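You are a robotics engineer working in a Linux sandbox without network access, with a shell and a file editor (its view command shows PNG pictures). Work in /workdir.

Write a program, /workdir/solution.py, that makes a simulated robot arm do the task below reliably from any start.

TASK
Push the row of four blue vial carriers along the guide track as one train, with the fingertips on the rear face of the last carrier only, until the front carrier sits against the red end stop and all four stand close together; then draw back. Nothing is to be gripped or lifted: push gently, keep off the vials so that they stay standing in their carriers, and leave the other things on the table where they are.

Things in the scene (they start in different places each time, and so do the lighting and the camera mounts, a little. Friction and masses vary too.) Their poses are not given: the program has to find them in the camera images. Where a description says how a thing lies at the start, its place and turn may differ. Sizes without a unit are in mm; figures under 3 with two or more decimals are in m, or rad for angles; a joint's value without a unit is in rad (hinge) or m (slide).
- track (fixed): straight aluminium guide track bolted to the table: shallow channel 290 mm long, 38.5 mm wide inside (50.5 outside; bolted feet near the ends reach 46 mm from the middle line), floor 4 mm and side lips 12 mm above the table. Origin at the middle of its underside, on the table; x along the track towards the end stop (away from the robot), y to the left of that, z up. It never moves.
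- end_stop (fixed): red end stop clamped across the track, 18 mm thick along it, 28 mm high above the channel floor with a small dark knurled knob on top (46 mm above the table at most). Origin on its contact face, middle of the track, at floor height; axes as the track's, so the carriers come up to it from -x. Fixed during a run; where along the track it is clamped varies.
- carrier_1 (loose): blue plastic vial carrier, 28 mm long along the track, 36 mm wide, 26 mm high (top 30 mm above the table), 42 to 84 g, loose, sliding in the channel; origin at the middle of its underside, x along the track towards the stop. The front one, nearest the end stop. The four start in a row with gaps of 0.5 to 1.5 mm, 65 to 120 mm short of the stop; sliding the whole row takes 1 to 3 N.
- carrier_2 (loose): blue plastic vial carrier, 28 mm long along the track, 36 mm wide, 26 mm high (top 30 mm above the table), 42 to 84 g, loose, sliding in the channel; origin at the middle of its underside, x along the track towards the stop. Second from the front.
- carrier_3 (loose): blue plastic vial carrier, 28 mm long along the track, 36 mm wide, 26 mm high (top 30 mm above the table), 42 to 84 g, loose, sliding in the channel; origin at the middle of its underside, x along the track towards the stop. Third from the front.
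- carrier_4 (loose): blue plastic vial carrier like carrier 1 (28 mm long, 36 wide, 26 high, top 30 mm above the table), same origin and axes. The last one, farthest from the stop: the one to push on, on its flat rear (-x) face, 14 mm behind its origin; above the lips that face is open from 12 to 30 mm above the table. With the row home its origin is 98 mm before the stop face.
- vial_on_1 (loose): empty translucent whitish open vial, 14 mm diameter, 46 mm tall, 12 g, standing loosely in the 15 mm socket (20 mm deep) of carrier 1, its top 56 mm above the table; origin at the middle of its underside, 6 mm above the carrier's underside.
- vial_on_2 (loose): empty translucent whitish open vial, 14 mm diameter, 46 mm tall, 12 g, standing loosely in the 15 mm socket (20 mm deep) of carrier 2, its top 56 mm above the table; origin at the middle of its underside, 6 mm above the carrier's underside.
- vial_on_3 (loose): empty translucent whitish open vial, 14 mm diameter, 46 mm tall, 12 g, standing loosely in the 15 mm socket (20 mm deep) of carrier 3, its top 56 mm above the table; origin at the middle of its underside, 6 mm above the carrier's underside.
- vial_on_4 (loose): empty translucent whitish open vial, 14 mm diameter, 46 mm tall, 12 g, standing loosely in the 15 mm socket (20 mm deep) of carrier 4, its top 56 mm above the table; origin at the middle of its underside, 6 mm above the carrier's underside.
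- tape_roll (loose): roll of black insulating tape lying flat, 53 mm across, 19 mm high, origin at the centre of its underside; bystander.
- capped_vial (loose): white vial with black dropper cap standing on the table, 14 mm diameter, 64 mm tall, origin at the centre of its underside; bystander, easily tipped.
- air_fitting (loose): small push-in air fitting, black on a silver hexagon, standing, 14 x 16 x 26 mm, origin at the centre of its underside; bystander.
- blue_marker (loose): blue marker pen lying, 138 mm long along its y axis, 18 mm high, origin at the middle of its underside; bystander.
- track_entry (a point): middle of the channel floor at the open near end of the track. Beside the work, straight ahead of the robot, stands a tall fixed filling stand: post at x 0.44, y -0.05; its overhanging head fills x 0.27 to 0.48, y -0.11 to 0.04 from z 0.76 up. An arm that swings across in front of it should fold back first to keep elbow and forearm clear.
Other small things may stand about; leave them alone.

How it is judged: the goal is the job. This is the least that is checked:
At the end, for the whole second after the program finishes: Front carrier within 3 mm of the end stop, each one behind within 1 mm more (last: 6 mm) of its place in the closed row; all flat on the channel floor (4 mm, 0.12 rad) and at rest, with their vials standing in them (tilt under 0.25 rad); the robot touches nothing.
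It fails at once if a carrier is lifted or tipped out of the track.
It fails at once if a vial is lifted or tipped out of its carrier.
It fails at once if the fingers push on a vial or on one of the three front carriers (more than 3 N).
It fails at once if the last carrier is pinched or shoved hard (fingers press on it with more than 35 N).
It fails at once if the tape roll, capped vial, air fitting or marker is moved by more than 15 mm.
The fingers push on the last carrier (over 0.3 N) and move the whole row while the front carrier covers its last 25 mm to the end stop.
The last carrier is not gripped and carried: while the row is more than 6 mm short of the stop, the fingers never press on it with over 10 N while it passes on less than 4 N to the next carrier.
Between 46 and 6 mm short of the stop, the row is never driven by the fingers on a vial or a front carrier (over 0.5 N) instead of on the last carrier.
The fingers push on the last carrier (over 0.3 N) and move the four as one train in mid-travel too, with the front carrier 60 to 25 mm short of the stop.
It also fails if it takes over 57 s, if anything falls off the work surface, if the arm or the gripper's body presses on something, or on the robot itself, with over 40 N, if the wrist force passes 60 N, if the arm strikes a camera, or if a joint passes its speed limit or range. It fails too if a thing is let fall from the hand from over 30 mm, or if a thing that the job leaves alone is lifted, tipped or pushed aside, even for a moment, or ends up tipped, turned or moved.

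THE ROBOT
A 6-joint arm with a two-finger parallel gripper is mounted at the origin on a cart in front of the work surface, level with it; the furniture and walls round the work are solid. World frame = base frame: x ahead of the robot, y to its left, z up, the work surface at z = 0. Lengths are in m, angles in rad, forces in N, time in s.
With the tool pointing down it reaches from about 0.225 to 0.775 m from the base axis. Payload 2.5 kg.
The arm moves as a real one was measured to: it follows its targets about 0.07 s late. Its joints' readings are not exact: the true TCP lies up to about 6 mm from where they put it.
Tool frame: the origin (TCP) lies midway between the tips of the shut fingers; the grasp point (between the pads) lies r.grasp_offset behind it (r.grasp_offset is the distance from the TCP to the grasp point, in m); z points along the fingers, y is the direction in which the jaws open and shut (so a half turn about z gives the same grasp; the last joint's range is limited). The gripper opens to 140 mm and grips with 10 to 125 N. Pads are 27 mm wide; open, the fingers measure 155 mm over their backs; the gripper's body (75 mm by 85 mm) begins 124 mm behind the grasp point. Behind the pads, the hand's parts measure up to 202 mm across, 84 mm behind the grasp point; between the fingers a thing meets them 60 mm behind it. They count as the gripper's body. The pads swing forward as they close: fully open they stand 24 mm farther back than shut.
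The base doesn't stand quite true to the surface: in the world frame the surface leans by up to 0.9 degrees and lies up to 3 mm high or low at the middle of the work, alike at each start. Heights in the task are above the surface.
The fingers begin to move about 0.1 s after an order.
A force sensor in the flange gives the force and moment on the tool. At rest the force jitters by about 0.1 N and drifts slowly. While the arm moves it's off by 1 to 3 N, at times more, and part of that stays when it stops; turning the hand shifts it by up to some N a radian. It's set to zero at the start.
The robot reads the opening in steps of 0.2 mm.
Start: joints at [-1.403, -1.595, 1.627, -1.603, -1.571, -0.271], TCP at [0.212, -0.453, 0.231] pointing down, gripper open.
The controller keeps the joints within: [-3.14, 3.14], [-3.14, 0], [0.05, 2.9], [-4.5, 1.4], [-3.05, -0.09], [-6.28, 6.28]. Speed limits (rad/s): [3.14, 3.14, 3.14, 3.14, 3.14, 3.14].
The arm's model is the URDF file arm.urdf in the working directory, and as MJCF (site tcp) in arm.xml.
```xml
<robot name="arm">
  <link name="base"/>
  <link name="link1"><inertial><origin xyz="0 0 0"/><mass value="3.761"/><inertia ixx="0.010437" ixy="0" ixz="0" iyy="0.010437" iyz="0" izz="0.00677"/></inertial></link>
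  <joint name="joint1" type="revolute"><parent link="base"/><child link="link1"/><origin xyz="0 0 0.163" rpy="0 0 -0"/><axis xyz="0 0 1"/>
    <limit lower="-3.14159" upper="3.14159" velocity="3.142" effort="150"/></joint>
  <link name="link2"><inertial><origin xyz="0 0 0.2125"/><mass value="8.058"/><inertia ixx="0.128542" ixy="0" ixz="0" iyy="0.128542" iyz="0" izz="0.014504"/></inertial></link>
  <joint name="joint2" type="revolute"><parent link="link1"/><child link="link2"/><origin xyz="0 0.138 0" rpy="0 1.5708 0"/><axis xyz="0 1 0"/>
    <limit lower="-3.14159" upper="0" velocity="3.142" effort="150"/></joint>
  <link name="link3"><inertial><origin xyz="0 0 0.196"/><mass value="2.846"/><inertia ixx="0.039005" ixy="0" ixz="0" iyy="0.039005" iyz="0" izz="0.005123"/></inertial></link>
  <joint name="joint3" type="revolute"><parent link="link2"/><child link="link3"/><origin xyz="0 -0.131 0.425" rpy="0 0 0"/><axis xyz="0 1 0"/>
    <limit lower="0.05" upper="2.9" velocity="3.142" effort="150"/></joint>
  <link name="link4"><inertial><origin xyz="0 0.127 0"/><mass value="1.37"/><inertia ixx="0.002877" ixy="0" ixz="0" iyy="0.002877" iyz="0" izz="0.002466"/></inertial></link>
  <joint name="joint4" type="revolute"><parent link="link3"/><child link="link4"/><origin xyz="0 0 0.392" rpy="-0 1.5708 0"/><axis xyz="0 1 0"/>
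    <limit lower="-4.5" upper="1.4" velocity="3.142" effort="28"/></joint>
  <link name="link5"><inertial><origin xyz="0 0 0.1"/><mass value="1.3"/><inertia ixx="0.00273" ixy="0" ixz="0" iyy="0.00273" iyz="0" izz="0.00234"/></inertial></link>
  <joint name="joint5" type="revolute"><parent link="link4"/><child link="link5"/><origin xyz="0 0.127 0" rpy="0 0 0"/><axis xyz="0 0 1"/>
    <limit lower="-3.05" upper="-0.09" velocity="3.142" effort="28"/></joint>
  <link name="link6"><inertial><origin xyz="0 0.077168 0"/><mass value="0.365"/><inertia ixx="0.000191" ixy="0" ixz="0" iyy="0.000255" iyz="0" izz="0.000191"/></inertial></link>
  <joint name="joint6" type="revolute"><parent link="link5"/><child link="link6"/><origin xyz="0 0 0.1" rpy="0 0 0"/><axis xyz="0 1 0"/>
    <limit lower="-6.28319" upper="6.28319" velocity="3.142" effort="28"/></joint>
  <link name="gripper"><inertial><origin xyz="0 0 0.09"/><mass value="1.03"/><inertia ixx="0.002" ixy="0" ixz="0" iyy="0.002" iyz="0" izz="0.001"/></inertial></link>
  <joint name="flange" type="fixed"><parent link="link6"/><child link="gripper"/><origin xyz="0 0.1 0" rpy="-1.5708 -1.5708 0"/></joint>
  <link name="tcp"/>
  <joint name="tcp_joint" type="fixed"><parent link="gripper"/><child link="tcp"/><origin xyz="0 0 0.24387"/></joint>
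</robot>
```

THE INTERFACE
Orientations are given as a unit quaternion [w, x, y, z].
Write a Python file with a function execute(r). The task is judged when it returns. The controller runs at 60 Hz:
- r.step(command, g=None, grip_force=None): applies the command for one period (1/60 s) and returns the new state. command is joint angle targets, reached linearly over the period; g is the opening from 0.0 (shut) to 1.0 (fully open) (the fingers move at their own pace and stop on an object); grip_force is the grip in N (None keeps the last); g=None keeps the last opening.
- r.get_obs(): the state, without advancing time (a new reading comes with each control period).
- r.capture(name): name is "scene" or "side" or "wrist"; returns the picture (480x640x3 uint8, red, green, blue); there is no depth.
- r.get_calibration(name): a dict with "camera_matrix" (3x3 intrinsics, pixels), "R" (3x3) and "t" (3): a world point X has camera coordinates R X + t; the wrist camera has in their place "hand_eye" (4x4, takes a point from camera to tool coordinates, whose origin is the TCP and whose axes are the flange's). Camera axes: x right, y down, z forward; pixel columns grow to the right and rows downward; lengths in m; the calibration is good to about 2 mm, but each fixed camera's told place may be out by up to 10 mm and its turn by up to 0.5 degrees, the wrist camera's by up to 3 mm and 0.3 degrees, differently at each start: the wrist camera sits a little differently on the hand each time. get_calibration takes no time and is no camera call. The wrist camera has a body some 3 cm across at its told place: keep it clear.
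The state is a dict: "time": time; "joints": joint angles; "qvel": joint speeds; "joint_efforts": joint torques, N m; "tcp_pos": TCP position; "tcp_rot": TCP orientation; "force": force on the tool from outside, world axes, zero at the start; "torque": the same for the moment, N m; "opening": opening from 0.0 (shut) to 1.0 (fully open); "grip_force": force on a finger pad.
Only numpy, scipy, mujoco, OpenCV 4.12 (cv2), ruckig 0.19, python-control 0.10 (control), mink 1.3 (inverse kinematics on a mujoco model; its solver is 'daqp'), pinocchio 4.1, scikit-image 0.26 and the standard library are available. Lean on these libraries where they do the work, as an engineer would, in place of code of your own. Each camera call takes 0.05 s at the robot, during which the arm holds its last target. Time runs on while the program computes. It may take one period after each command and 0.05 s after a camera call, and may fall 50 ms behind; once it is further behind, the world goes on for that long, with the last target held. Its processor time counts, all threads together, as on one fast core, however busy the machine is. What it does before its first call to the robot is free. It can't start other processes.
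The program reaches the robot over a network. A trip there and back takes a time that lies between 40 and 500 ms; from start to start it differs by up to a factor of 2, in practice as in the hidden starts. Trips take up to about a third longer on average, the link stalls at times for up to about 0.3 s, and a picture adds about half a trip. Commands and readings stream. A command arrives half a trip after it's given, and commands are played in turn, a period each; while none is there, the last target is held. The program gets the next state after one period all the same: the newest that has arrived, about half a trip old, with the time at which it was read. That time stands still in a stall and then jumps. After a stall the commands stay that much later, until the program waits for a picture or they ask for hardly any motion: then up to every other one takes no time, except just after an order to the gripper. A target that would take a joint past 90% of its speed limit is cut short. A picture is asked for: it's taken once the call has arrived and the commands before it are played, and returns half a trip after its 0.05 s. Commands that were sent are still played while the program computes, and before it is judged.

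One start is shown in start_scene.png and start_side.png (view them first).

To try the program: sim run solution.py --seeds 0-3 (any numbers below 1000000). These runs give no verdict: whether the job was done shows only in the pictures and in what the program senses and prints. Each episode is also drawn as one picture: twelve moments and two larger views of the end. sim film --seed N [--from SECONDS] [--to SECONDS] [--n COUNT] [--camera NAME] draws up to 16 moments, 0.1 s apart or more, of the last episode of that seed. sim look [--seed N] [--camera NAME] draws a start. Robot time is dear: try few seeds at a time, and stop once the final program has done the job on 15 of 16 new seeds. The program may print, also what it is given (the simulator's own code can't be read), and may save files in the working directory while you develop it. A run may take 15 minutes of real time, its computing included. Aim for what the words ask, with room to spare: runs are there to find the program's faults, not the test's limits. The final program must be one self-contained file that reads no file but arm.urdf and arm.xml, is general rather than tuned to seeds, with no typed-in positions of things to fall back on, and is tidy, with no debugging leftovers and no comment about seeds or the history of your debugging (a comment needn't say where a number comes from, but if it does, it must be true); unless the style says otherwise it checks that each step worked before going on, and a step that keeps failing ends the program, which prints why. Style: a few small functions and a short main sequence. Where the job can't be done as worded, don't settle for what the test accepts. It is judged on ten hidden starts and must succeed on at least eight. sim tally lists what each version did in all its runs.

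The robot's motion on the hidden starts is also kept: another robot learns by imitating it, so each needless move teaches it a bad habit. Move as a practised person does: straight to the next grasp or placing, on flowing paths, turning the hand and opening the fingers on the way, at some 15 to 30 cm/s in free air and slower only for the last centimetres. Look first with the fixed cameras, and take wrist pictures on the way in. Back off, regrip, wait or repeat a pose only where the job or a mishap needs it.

View /workdir/start_scene.png

View /workdir/start_side.png

```bash
cd /workdir; ls -la; cat arm.xml; sim --help; nproc
```

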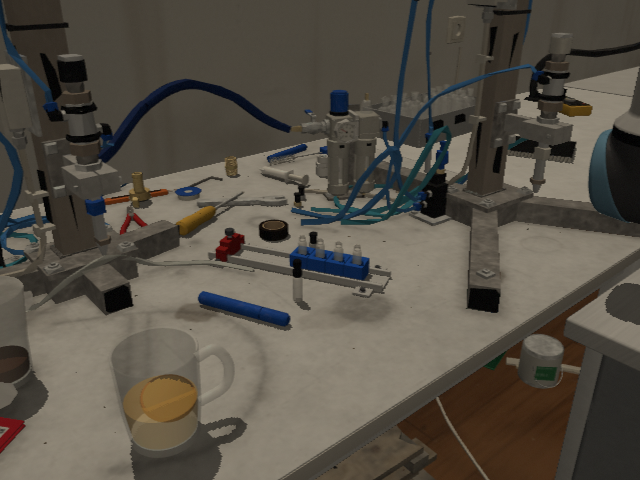

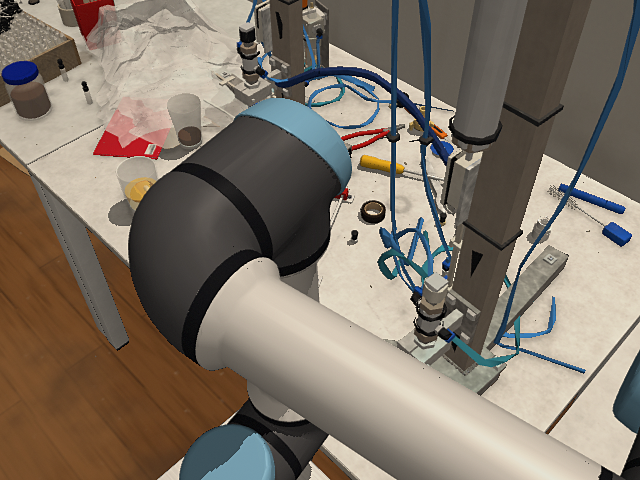

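```text
total 844
drwxr-xr-x  3 agent agent   4096 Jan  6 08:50 .
drwxr-xr-x 23 root  root    4096 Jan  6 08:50 ..
-rw-r--r--  1 agent agent   2854 Jan  1  1970 arm.urdf
-rw-r--r--  1 agent agent   1910 Jan  1  1970 arm.xml
drwxr-xr-x  2 agent agent   4096 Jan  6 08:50 pics
-rw-r--r--  1 agent agent 377614 Jan  1  1970 start_scene.png
-rw-r--r--  1 agent agent 462835 Jan  1  1970 start_side.png
<mujoco model="arm">
  <compiler angle="radian" eulerseq="XYZ"/>
  <worldbody>
    <body name="link1" pos="0 0 0.163" euler="0 0 -0">
      <joint name="joint1" axis="0 0 1" range="-3.14159 3.14159" armature="2.92"/>
      <inertial pos="0 0 0" mass="3.761" fullinertia="0.010437 0.010437 0.00677 0 0 0"/>
      <body name="link2" pos="0 0.138 0" euler="0 1.5708 0">
        <joint name="joint2" axis="0 1 0" range="-3.14159 0" armature="2.93"/>
        <inertial pos="0 0 0.2125" mass="8.058" fullinertia="0.128542 0.128542 0.014504 0 0 0"/>
        <body name="link3" pos="0 -0.131 0.425" euler="0 0 0">
          <joint name="joint3" axis="0 1 0" range="0.05 2.9" armature="2.59"/>
          <inertial pos="0 0 0.196" mass="2.846" fullinertia="0.039005 0.039005 0.005123 0 0 0"/>
          <body name="link4" pos="0 0 0.392" euler="-0 1.5708 0">
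            <joint name="joint4" axis="0 1 0" range="-4.5 1.4" armature="0.304"/>
            <inertial pos="0 0.127 0" mass="1.37" fullinertia="0.002877 0.002877 0.002466 0 0 0"/>
            <body name="link5" pos="0 0.127 0" euler="0 0 0">
              <joint name="joint5" axis="0 0 1" range="-3.05 -0.09" armature="0.299"/>
              <inertial pos="0 0 0.1" mass="1.3" fullinertia="0.00273 0.00273 0.00234 0 0 0"/>
              <body name="link6" pos="0 0 0.1" euler="0 0 0">
                <joint name="joint6" axis="0 1 0" range="-6.28319 6.28319" armature="0.292"/>
                <inertial pos="0 0.077168 0" mass="0.365" fullinertia="0.000191 0.000255 0.000191 0 0 0"/>
                <body name="gripper" pos="0 0.1 0" euler="-1.5708 -1.5708 0">
                  <inertial pos="0 0 0.090" mass="1.03" diaginertia="0.002 0.002 0.001"/>
                  <site name="tcp" pos="0 0 0.24387"/>
                </body>
              </body>
            </body>
          </body>
        </body>
      </body>
    </body>
  </worldbody>
</mujoco>usage: sim [-h] {run,look,film,tally} ...

positional arguments:
  {run,look,film,tally}

options:
  -h, --help            show this help message and exit
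4
```

```bash
cd /workdir; sim run --help; sim look --help; sim film --help; mkdir -p dev; cat > dev/probe.py <<'E'
import numpy as np, cv2, pickle, time
def execute(r):
    o=r.get_obs(); print(o, r.grasp_offset)
    d={}
    for n in ("scene","side","wrist"):
        c=r.get_calibration(n); print(n,c)
        d[n]=(r.capture(n),c); print(r.get_obs()['time'])
    pickle.dump(d,open('/workdir/dev/p_%d.pkl'%(int(d['scene'][0].sum())%100000),'wb'))
E
sim run dev/probe.py --seeds 0-3; ls dev pics
```

```text
usage: sim run [-h] [--seeds SEEDS] [--film] program

positional arguments:
  program

options:
  -h, --help     show this help message and exit
  --seeds SEEDS
  --film
usage: sim look [-h] [--seed SEED] [--camera CAMERA]

options:
  -h, --help       show this help message and exit
  --seed SEED
  --camera CAMERA
usage: sim film [-h] [--seed SEED] [--from START] [--to STOP] [--n N]
                [--camera CAMERA]

options:
  -h, --help       show this help message and exit
  --seed SEED
  --from START
  --to STOP
  --n N
  --camera CAMERA
seed 0: ran (2.22 s)
  peaks (forces smoothed over 0.04 s; joint_speed as a share of its limit): {'wrist_N': 0.03, 'joint_speed': 0.0}
  printed:
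    {'time': 0.0, 'joints': array([-1.403316, -1.594512,  1.627224, -1.6035  , -1.5708  , -0.271332]), 'qvel': array([ 0.00062539, -0.00025962, -0.00112589,  0.00034485, -0.00072109,
            0.0002053 ]), 'joint_efforts': array([-8.78009533e-02, -2.20916480e+01, -2.37284056e+01, -2.70603739e+00,
            7.82958048e-03,  1.74090603e-02]), 'tcp_pos': array([ 0.212424  , -0.45263171,  0.23119284]), 'tcp_rot': array([-1.86327853e-06,  8.44057052e-01, -5.36253384e-01, -4.15152747e-06]), 'force': array([0., 0., 0.]), 'torque': array([-3.50165655e-05, -4.92694264e-04,  2.98035884e-04]), 'grip_force': 0.0, 'opening': 1.0000499999999999} 0.0188
    scene {'camera_matrix': array([[588.72809905,   0.        , 316.17208984],
           [  0.        , 588.72809905, 241.46067974],
           [  0.        ,   0.        ,   1.        ]]), 'R': array([[-0.66378998, -0.74729459, -0.03055564],
           [-0.31571056,  0.31700019, -0.89433647],
           [ 0.67801895, -0.58400485, -0.44635035]]), 't': array([0.53990441, 0.07142155, 0.78000782])}
    0.225
    side {'camera_matrix': array([[659.76913487,   0.        , 307.58019662],
           [  0.        , 659.76913487, 231.57077632],
           [  0.        ,   0.        ,   1.        ]]), 'R': array([[ 0.69430364, -0.71908081, -0.02941501],
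           [-0.53726412, -0.49069074, -0.68598095],
           [ 0.47884207,  0.4920827 , -0.72702469]]), 't': array([-0.08147136,  0.43459746,  0.95494102])}
    0.5333
    wrist {'camera_matrix': array([[385.30885476,   0.        , 323.88344794],
           [  0.        , 385.30885476, 236.40795888],
           [  0.        ,   0.        ,   1.        ]]), 'hand_eye': array([[ 7.99592715e-04, -9.68549511e-01, -2.48819623e-01,
             8.30138115e-02],
           [ 9.99999680e-01,  7.65200620e-04,  2.34940361e-04,
             1.88643660e-02],
           [-3.71544413e-05, -2.48819732e-01,  9.68549813e-01,
            -2.23688866e-01],
           [ 0.00000000e+00,  0.00000000e+00,  0.00000000e+00,
             1.00000000e+00]])}
    0.8333
seed 1: ran (2.07 s)
  peaks (forces smoothed over 0.04 s; joint_speed as a share of its limit): {'wrist_N': 0.03, 'joint_speed': 0.0}
  printed:
    {'time': 0.0, 'joints': array([-1.403292, -1.594488,  1.6272  , -1.603512, -1.5708  , -0.271296]), 'qvel': array([ 1.75569969e-04,  5.74652033e-05, -1.02995060e-03,  5.88498886e-04,
            5.30606680e-04,  7.72863741e-04]), 'joint_efforts': array([ -0.07835376, -22.1487751 , -23.7068438 ,  -2.69956768,
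             0.05597035,   0.04055209]), 'tcp_pos': array([ 0.21243725, -0.45264073,  0.23119428]), 'tcp_rot': array([ 2.59385146e-06,  8.44053835e-01, -5.36258449e-01, -1.34731065e-07]), 'force': array([0., 0., 0.]), 'torque': array([0.00571061, 0.00380685, 0.00215182]), 'grip_force': 0.0, 'opening': 1.0000499999999999} 0.0188
    scene {'camera_matrix': array([[588.72809905,   0.        , 316.17208984],
           [  0.        , 588.72809905, 241.46067974],
           [  0.        ,   0.        ,   1.        ]]), 'R': array([[-0.62922026, -0.77713413, -0.01201722],
           [-0.34026696,  0.28933842, -0.89470759],
           [ 0.69878485, -0.55887908, -0.44649066]]), 't': array([0.5884832 , 0.09058382, 0.76008914])}
    0.175
    side {'camera_matrix': array([[659.76913487,   0.        , 307.58019662],
           [  0.        , 659.76913487, 231.57077632],
           [  0.        ,   0.        ,   1.        ]]), 'R': array([[ 0.70186806, -0.71212108, -0.01627268],
           [-0.54104631, -0.51811906, -0.66243606],
           [ 0.4633035 ,  0.47374698, -0.7489417 ]]), 't': array([-0.10001267,  0.429558  ,  0.9756877 ])}
    0.4417
    wrist {'camera_matrix': array([[385.30885476,   0.        , 323.88344794],
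           [  0.        , 385.30885476, 236.40795888],
           [  0.        ,   0.        ,   1.        ]]), 'hand_eye': array([[ 7.99592715e-04, -9.68549511e-01, -2.48819623e-01,
             8.30138660e-02],
           [ 9.99999680e-01,  7.65200620e-04,  2.34940361e-04,
             1.88638274e-02],
           [-3.71544413e-05, -2.48819732e-01,  9.68549813e-01,
            -2.23688564e-01],
           [ 0.00000000e+00,  0.00000000e+00,  0.00000000e+00,
             1.00000000e+00]])}
    0.6917
seed 2: ran (2.02 s)
  peaks (forces smoothed over 0.04 s; joint_speed as a share of its limit): {'wrist_N': 0.03, 'joint_speed': 0.0}
  printed:
    {'time': 0.0, 'joints': array([-1.40328 , -1.594488,  1.627212, -1.6035  , -1.570812, -0.271284]), 'qvel': array([ 9.44540059e-05, -3.48655800e-04, -6.08462266e-05,  8.50262127e-04,
            2.15423846e-04, -2.72994636e-04]), 'joint_efforts': array([-8.76444507e-02, -2.21871766e+01, -2.37301081e+01, -2.70690587e+00,
            1.17825838e-02, -3.13981170e-02]), 'tcp_pos': array([ 0.21243721, -0.45263058,  0.23118718]), 'tcp_rot': array([-2.30315563e-06,  8.44053835e-01, -5.36258449e-01, -1.26254688e-05]), 'force': array([0., 0., 0.]), 'torque': array([-8.76642916e-05,  8.29626388e-04,  6.25615826e-04]), 'grip_force': 0.0, 'opening': 1.0000499999999999} 0.0188
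    scene {'camera_matrix': array([[588.72809905,   0.        , 316.17208984],
           [  0.        , 588.72809905, 241.46067974],
           [  0.        ,   0.        ,   1.        ]]), 'R': array([[-0.64050825, -0.76792698, -0.00611036],
           [-0.34479911,  0.29467953, -0.8912225 ],
           [ 0.68619441, -0.56872852, -0.45352521]]), 't': array([0.54856964, 0.08572372, 0.77934237])}
    0.175
    side {'camera_matrix': array([[659.76913487,   0.        , 307.58019662],
           [  0.        , 659.76913487, 231.57077632],
           [  0.        ,   0.        ,   1.        ]]), 'R': array([[ 0.71285384, -0.70094026, -0.02285069],
           [-0.51485975, -0.500931  , -0.69569215],
           [ 0.47619202,  0.50769172, -0.71797652]]), 't': array([-0.09451019,  0.47146887,  0.95208204])}
    0.4167
    wrist {'camera_matrix': array([[385.30885476,   0.        , 323.88344794],
           [  0.        , 385.30885476, 236.40795888],
           [  0.        ,   0.        ,   1.        ]]), 'hand_eye': array([[ 7.99592715e-04, -9.68549511e-01, -2.48819623e-01,
             8.30136911e-02],
           [ 9.99999680e-01,  7.65200620e-04,  2.34940361e-04,
             1.88661230e-02],
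           [-3.71544413e-05, -2.48819732e-01,  9.68549813e-01,
            -2.23689608e-01],
           [ 0.00000000e+00,  0.00000000e+00,  0.00000000e+00,
             1.00000000e+00]])}
    0.6583
seed 3: ran (2.18 s)
  peaks (forces smoothed over 0.04 s; joint_speed as a share of its limit): {'wrist_N': 0.03, 'joint_speed': 0.0}
  printed:
    {'time': 0.0, 'joints': array([-1.403292, -1.5945  ,  1.6272  , -1.6035  , -1.570776, -0.271296]), 'qvel': array([-1.26685900e-05,  2.67801843e-04, -4.03304726e-04,  9.79744975e-04,
           -3.07216636e-04, -1.20241327e-04]), 'joint_efforts': array([-1.24106756e-01, -2.22516948e+01, -2.37399226e+01, -2.65803042e+00,
            3.23403561e-02, -6.26434461e-03]), 'tcp_pos': array([ 0.21244456, -0.45263448,  0.23119886]), 'tcp_rot': array([-5.43985315e-06,  8.44053835e-01, -5.36258449e-01,  8.77927983e-06]), 'force': array([0., 0., 0.]), 'torque': array([-0.00449564,  0.00070414,  0.00342714]), 'grip_force': 0.0, 'opening': 1.0000499999999999} 0.0188
    scene {'camera_matrix': array([[588.72809905,   0.        , 316.17208984],
           [  0.        , 588.72809905, 241.46067974],
           [  0.        ,   0.        ,   1.        ]]), 'R': array([[-0.62296026, -0.78207281,  0.01681177],
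           [-0.35637774,  0.26461005, -0.89608952],
           [ 0.69635869, -0.5642195 , -0.44355488]]), 't': array([0.56970927, 0.11599596, 0.77436272])}
    0.2083
    side {'camera_matrix': array([[659.76913487,   0.        , 307.58019662],
           [  0.        , 659.76913487, 231.57077632],
           [  0.        ,   0.        ,   1.        ]]), 'R': array([[ 0.72687739, -0.68655932,  0.01689855],
           [-0.49088022, -0.53660083, -0.68636444],
           [ 0.48029768,  0.49060763, -0.72706141]]), 't': array([-0.11080878,  0.44026597,  0.96666579])}
    0.5083
    wrist {'camera_matrix': array([[385.30885476,   0.        , 323.88344794],
           [  0.        , 385.30885476, 236.40795888],
           [  0.        ,   0.        ,   1.        ]]), 'hand_eye': array([[ 7.99592715e-04, -9.68549511e-01, -2.48819623e-01,
             8.30139113e-02],
           [ 9.99999680e-01,  7.65200620e-04,  2.34940361e-04,
             1.88650639e-02],
           [-3.71544413e-05, -2.48819732e-01,  9.68549813e-01,
            -2.23688496e-01],
           [ 0.00000000e+00,  0.00000000e+00,  0.00000000e+00,
             1.00000000e+00]])}
    0.8
4 run
dev:
p_33435.pkl
p_49892.pkl
p_66860.pkl
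p_71876.pkl
probe.py

pics:
```

```bash
cd /workdir; cat > dev/v.py <<'E'
import pickle,glob,cv2,numpy as np
ims=[]
def bp(c,uv,z):
    K,R,t=c['camera_matrix'],c['R'],c['t'];C=-R.T@t;d=R.T@np.linalg.solve(K,[*uv,1]);return C+d*(z-C[2])/d[2]
for f in sorted(glob.glob('dev/p_*.pkl')):
    d=pickle.load(open(f,'rb'))
    im,c=d['scene']; print(f,-c['R'].T@c['t'],-d['side'][1]['R'].T@d['side'][1]['t'])
    ims.append(cv2.resize(im[170:370,150:470],None,fx=2.5,fy=2.5,interpolation=cv2.INTER_CUBIC))
    print([bp(c,uv,z).round(3) for uv,z in [((230,245),.03),((330,260),.03),((485,290),.03),((485,195),.05),((118,295),.02),((160,440),0),((75,240),.05),((345,195),0),((435,215),0)]])
cv2.imwrite('dev/a.png',np.vstack([np.hstack(ims[:2]),np.hstack(ims[2:])])[...,::-1])
cv2.imwrite('dev/b.png',d['wrist'][0][...,::-1])
E
python3 dev/v.py; sim look --seed 5; ls . pics
```

View /workdir/dev/a.png

View /workdir/dev/b.png

```text
dev/p_33435.pkl [-0.14298959  0.85177099  0.43783731] [-0.16762509 -0.31408333  1.00688081]
[array([0.567, 0.447, 0.03 ]), array([0.437, 0.355, 0.03 ]), array([0.246, 0.242, 0.03 ]), array([ 0.432, -0.001,  0.05 ]), array([0.545, 0.634, 0.02 ]), array([0.29 , 0.696, 0.   ]), array([0.681, 0.64 , 0.05 ]), array([0.674, 0.118, 0.   ]), array([0.499, 0.048, 0.   ])]
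dev/p_49892.pkl [-0.13003054  0.85591891  0.42749067] [-0.14943305 -0.31088804  1.01366044]
[array([0.567, 0.464, 0.03 ]), array([0.433, 0.381, 0.03 ]), array([0.242, 0.281, 0.03 ]), array([0.413, 0.055, 0.05 ]), array([0.554, 0.645, 0.02 ]), array([0.301, 0.71 , 0.   ]), array([0.693, 0.649, 0.05 ]), array([0.659, 0.152, 0.   ]), array([0.484, 0.094, 0.   ])]
dev/p_66860.pkl [-0.14792841  0.83635536  0.42852879] [-0.16720645 -0.31524149  0.98999479]
[array([0.541, 0.415, 0.03 ]), array([0.399, 0.34 , 0.03 ]), array([0.2  , 0.254, 0.03 ]), array([0.357, 0.026, 0.05 ]), array([0.541, 0.597, 0.02 ]), array([ 0.285,  0.675, -0.   ]), array([0.686, 0.592, 0.05 ]), array([0.614, 0.103, 0.   ]), array([0.432, 0.058, 0.   ])]
dev/p_71876.pkl [-0.15385954  0.83923463  0.43320227] [-0.14326157 -0.3134368   1.00941011]
[array([0.531, 0.439, 0.03 ]), array([0.399, 0.356, 0.03 ]), array([0.208, 0.256, 0.03 ]), array([0.373, 0.031, 0.05 ]), array([0.522, 0.619, 0.02 ]), array([0.272, 0.686, 0.   ]), array([0.657, 0.622, 0.05 ]), array([0.617, 0.128, 0.   ]), array([ 0.444,  0.069, -0.   ])]
picture: /workdir/pics/look_1.png
.:
arm.urdf
arm.xml
dev
pics
start_scene.png
start_side.png

pics:
look_1.png
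```

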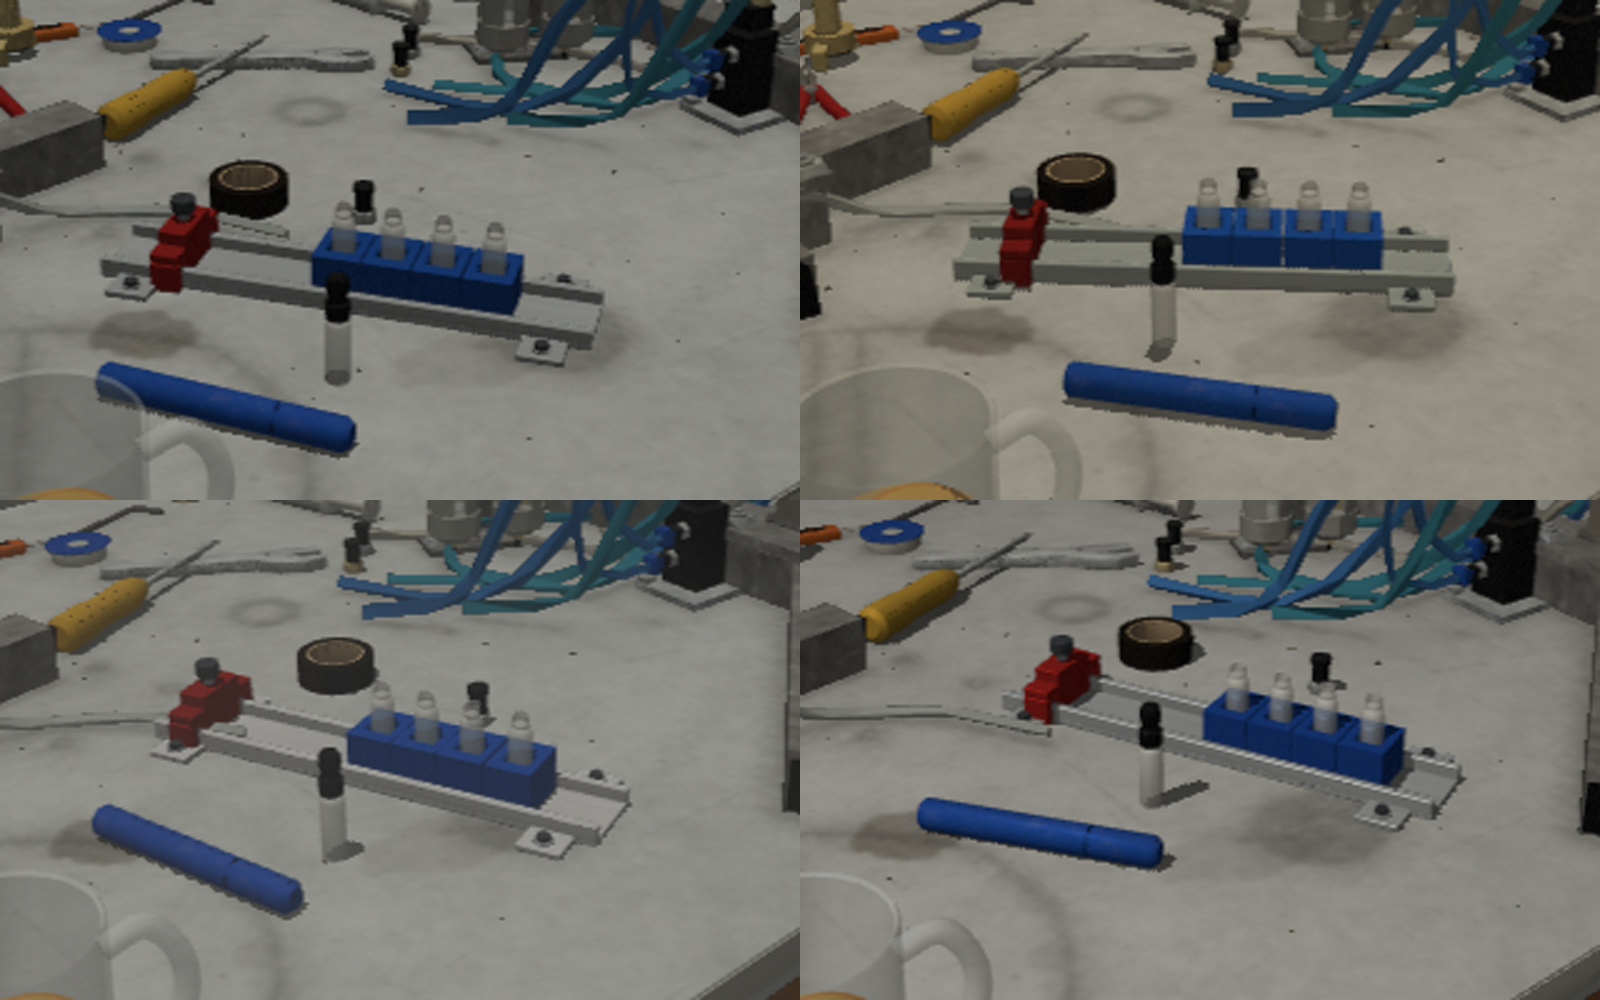

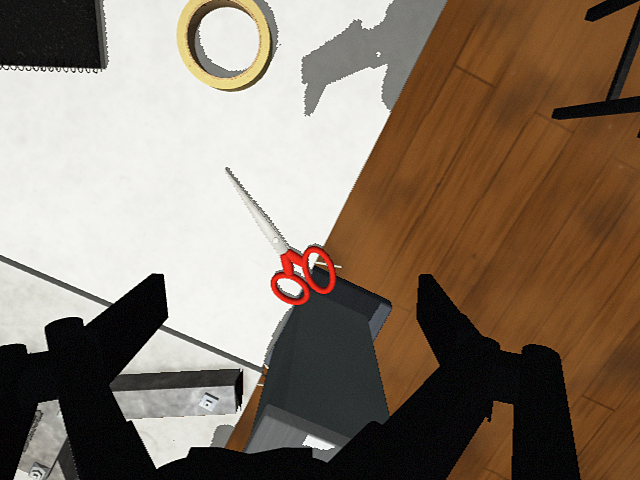

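View /workdir/pics/look_1.png

```bash
cd /workdir; sim look --seed 0 --camera foo; sim film --seed 0 --n 2; cat > dev/v.py <<'E'
import pickle,glob,cv2,numpy as np
d=pickle.load(open('dev/p_66860.pkl','rb'))
out=[]
for n in('scene','side'):
    im,c=d[n]; im=cv2.resize(im,None,fx=2,fy=2,interpolation=cv2.INTER_CUBIC)
    def P(X):
        u=c['camera_matrix']@(c['R']@X+c['t']);return tuple((u[:2]/u[2]*2+.5).astype(int))
    for x in np.arange(.1,.71,.1):
        for y in np.arange(-.3,.71,.1):
            p=P(np.array([x,y,0])); cv2.circle(im,p,3,(255,0,255),-1); cv2.putText(im,'%d,%d'%(round(x*10),round(y*10)),p,0,.45,(255,0,255))
    cv2.imwrite('dev/%s.png'%n,im[...,::-1])
E
python3 dev/v.py
```

View /workdir/dev/scene.png

View /workdir/dev/side.png

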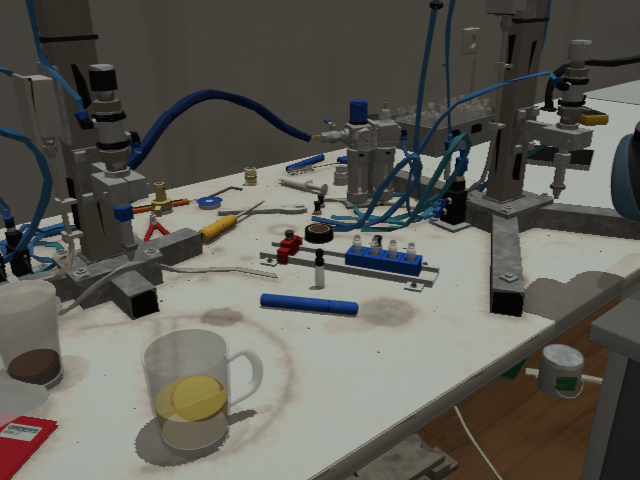

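```text
picture: /workdir/pics/part_0_0.png
refused: cameras: scene, side, wrist
```

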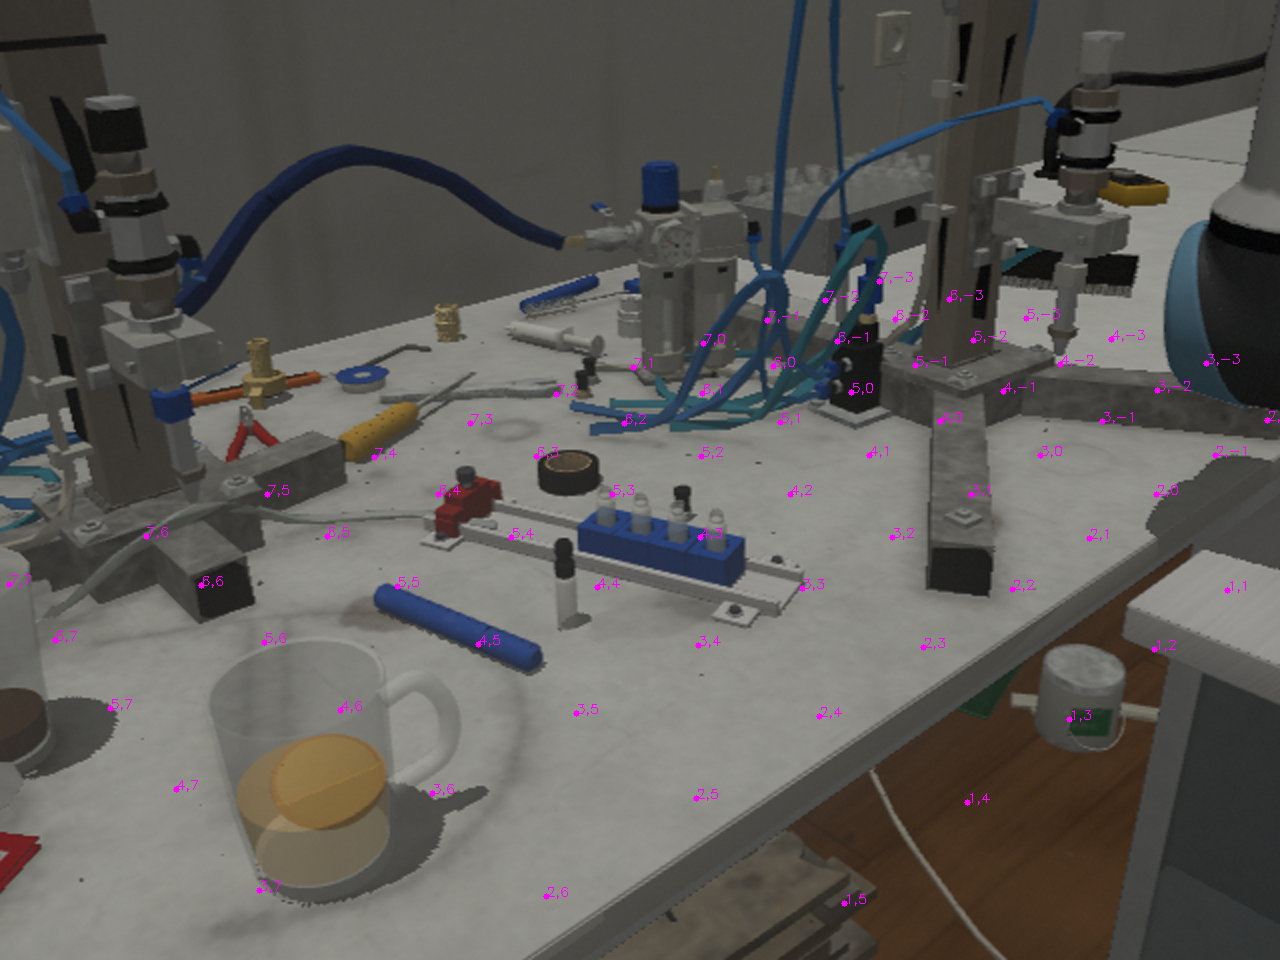

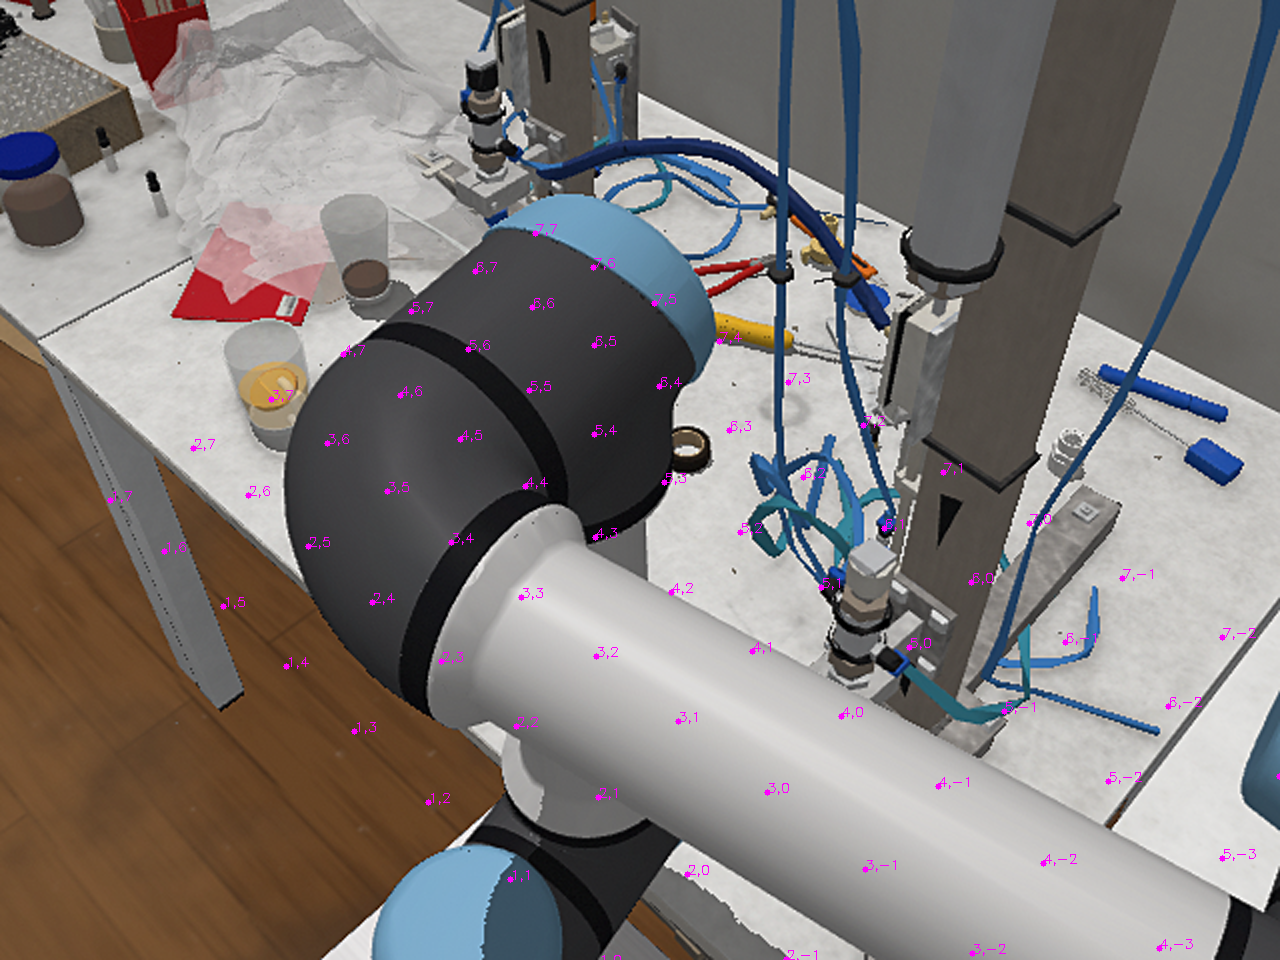

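```bash
cd /workdir; cat > dev/t.py <<'E'
import pickle,cv2,numpy as np
d=pickle.load(open('dev/p_66860.pkl','rb'))
P=[d[n][1]['camera_matrix']@np.c_[d[n][1]['R'],d[n][1]['t']] for n in('scene','side')]
for n,a,b in [('nozzle top',(1103,35),(870,556)),('noz2 top',(112,100),(482,58)),('tape',(568,460),(688,442)),('fit',(1060,115),(890,660)),('cup',(300,680),(265,350)),('hosemid',(350,152),(680,148))]:
    X=cv2.triangulatePoints(P[0],P[1],np.array(a)/2.,np.array(b)/2.).ravel();X=X/X[3];print(n,X.round(3),[(p@X)[:2]/(p@X)[2]*2 for p in P])
E
python3 dev/t.py
```

View /workdir/pics/part_0_0.png

```text
nozzle top [ 0.321 -0.045  0.325  1.   ] [array([1101.77421014,   33.79045343]), array([869.59397571, 557.53376457])]
noz2 top [0.566 0.599 0.334 1.   ] [array([112.21970279, 100.31273785]), array([481.96978824,  57.81183896])]
tape [0.545 0.308 0.018 1.   ] [array([567.87125974, 459.86738962]), array([687.97647032, 442.11479013])]
fit [ 0.338 -0.067  0.247  1.   ] [array([1082.25252381,  134.68983939]), array([897.96537559, 633.32373698])]
cup [0.293 0.66  0.105 1.   ] [array([306.49486648, 686.74531133]), array([265.61159901, 346.64375771])]
hosemid [0.647 0.414 0.27  1.   ] [array([347.48043967, 148.75907874]), array([680.12162034, 150.55130276])]
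```

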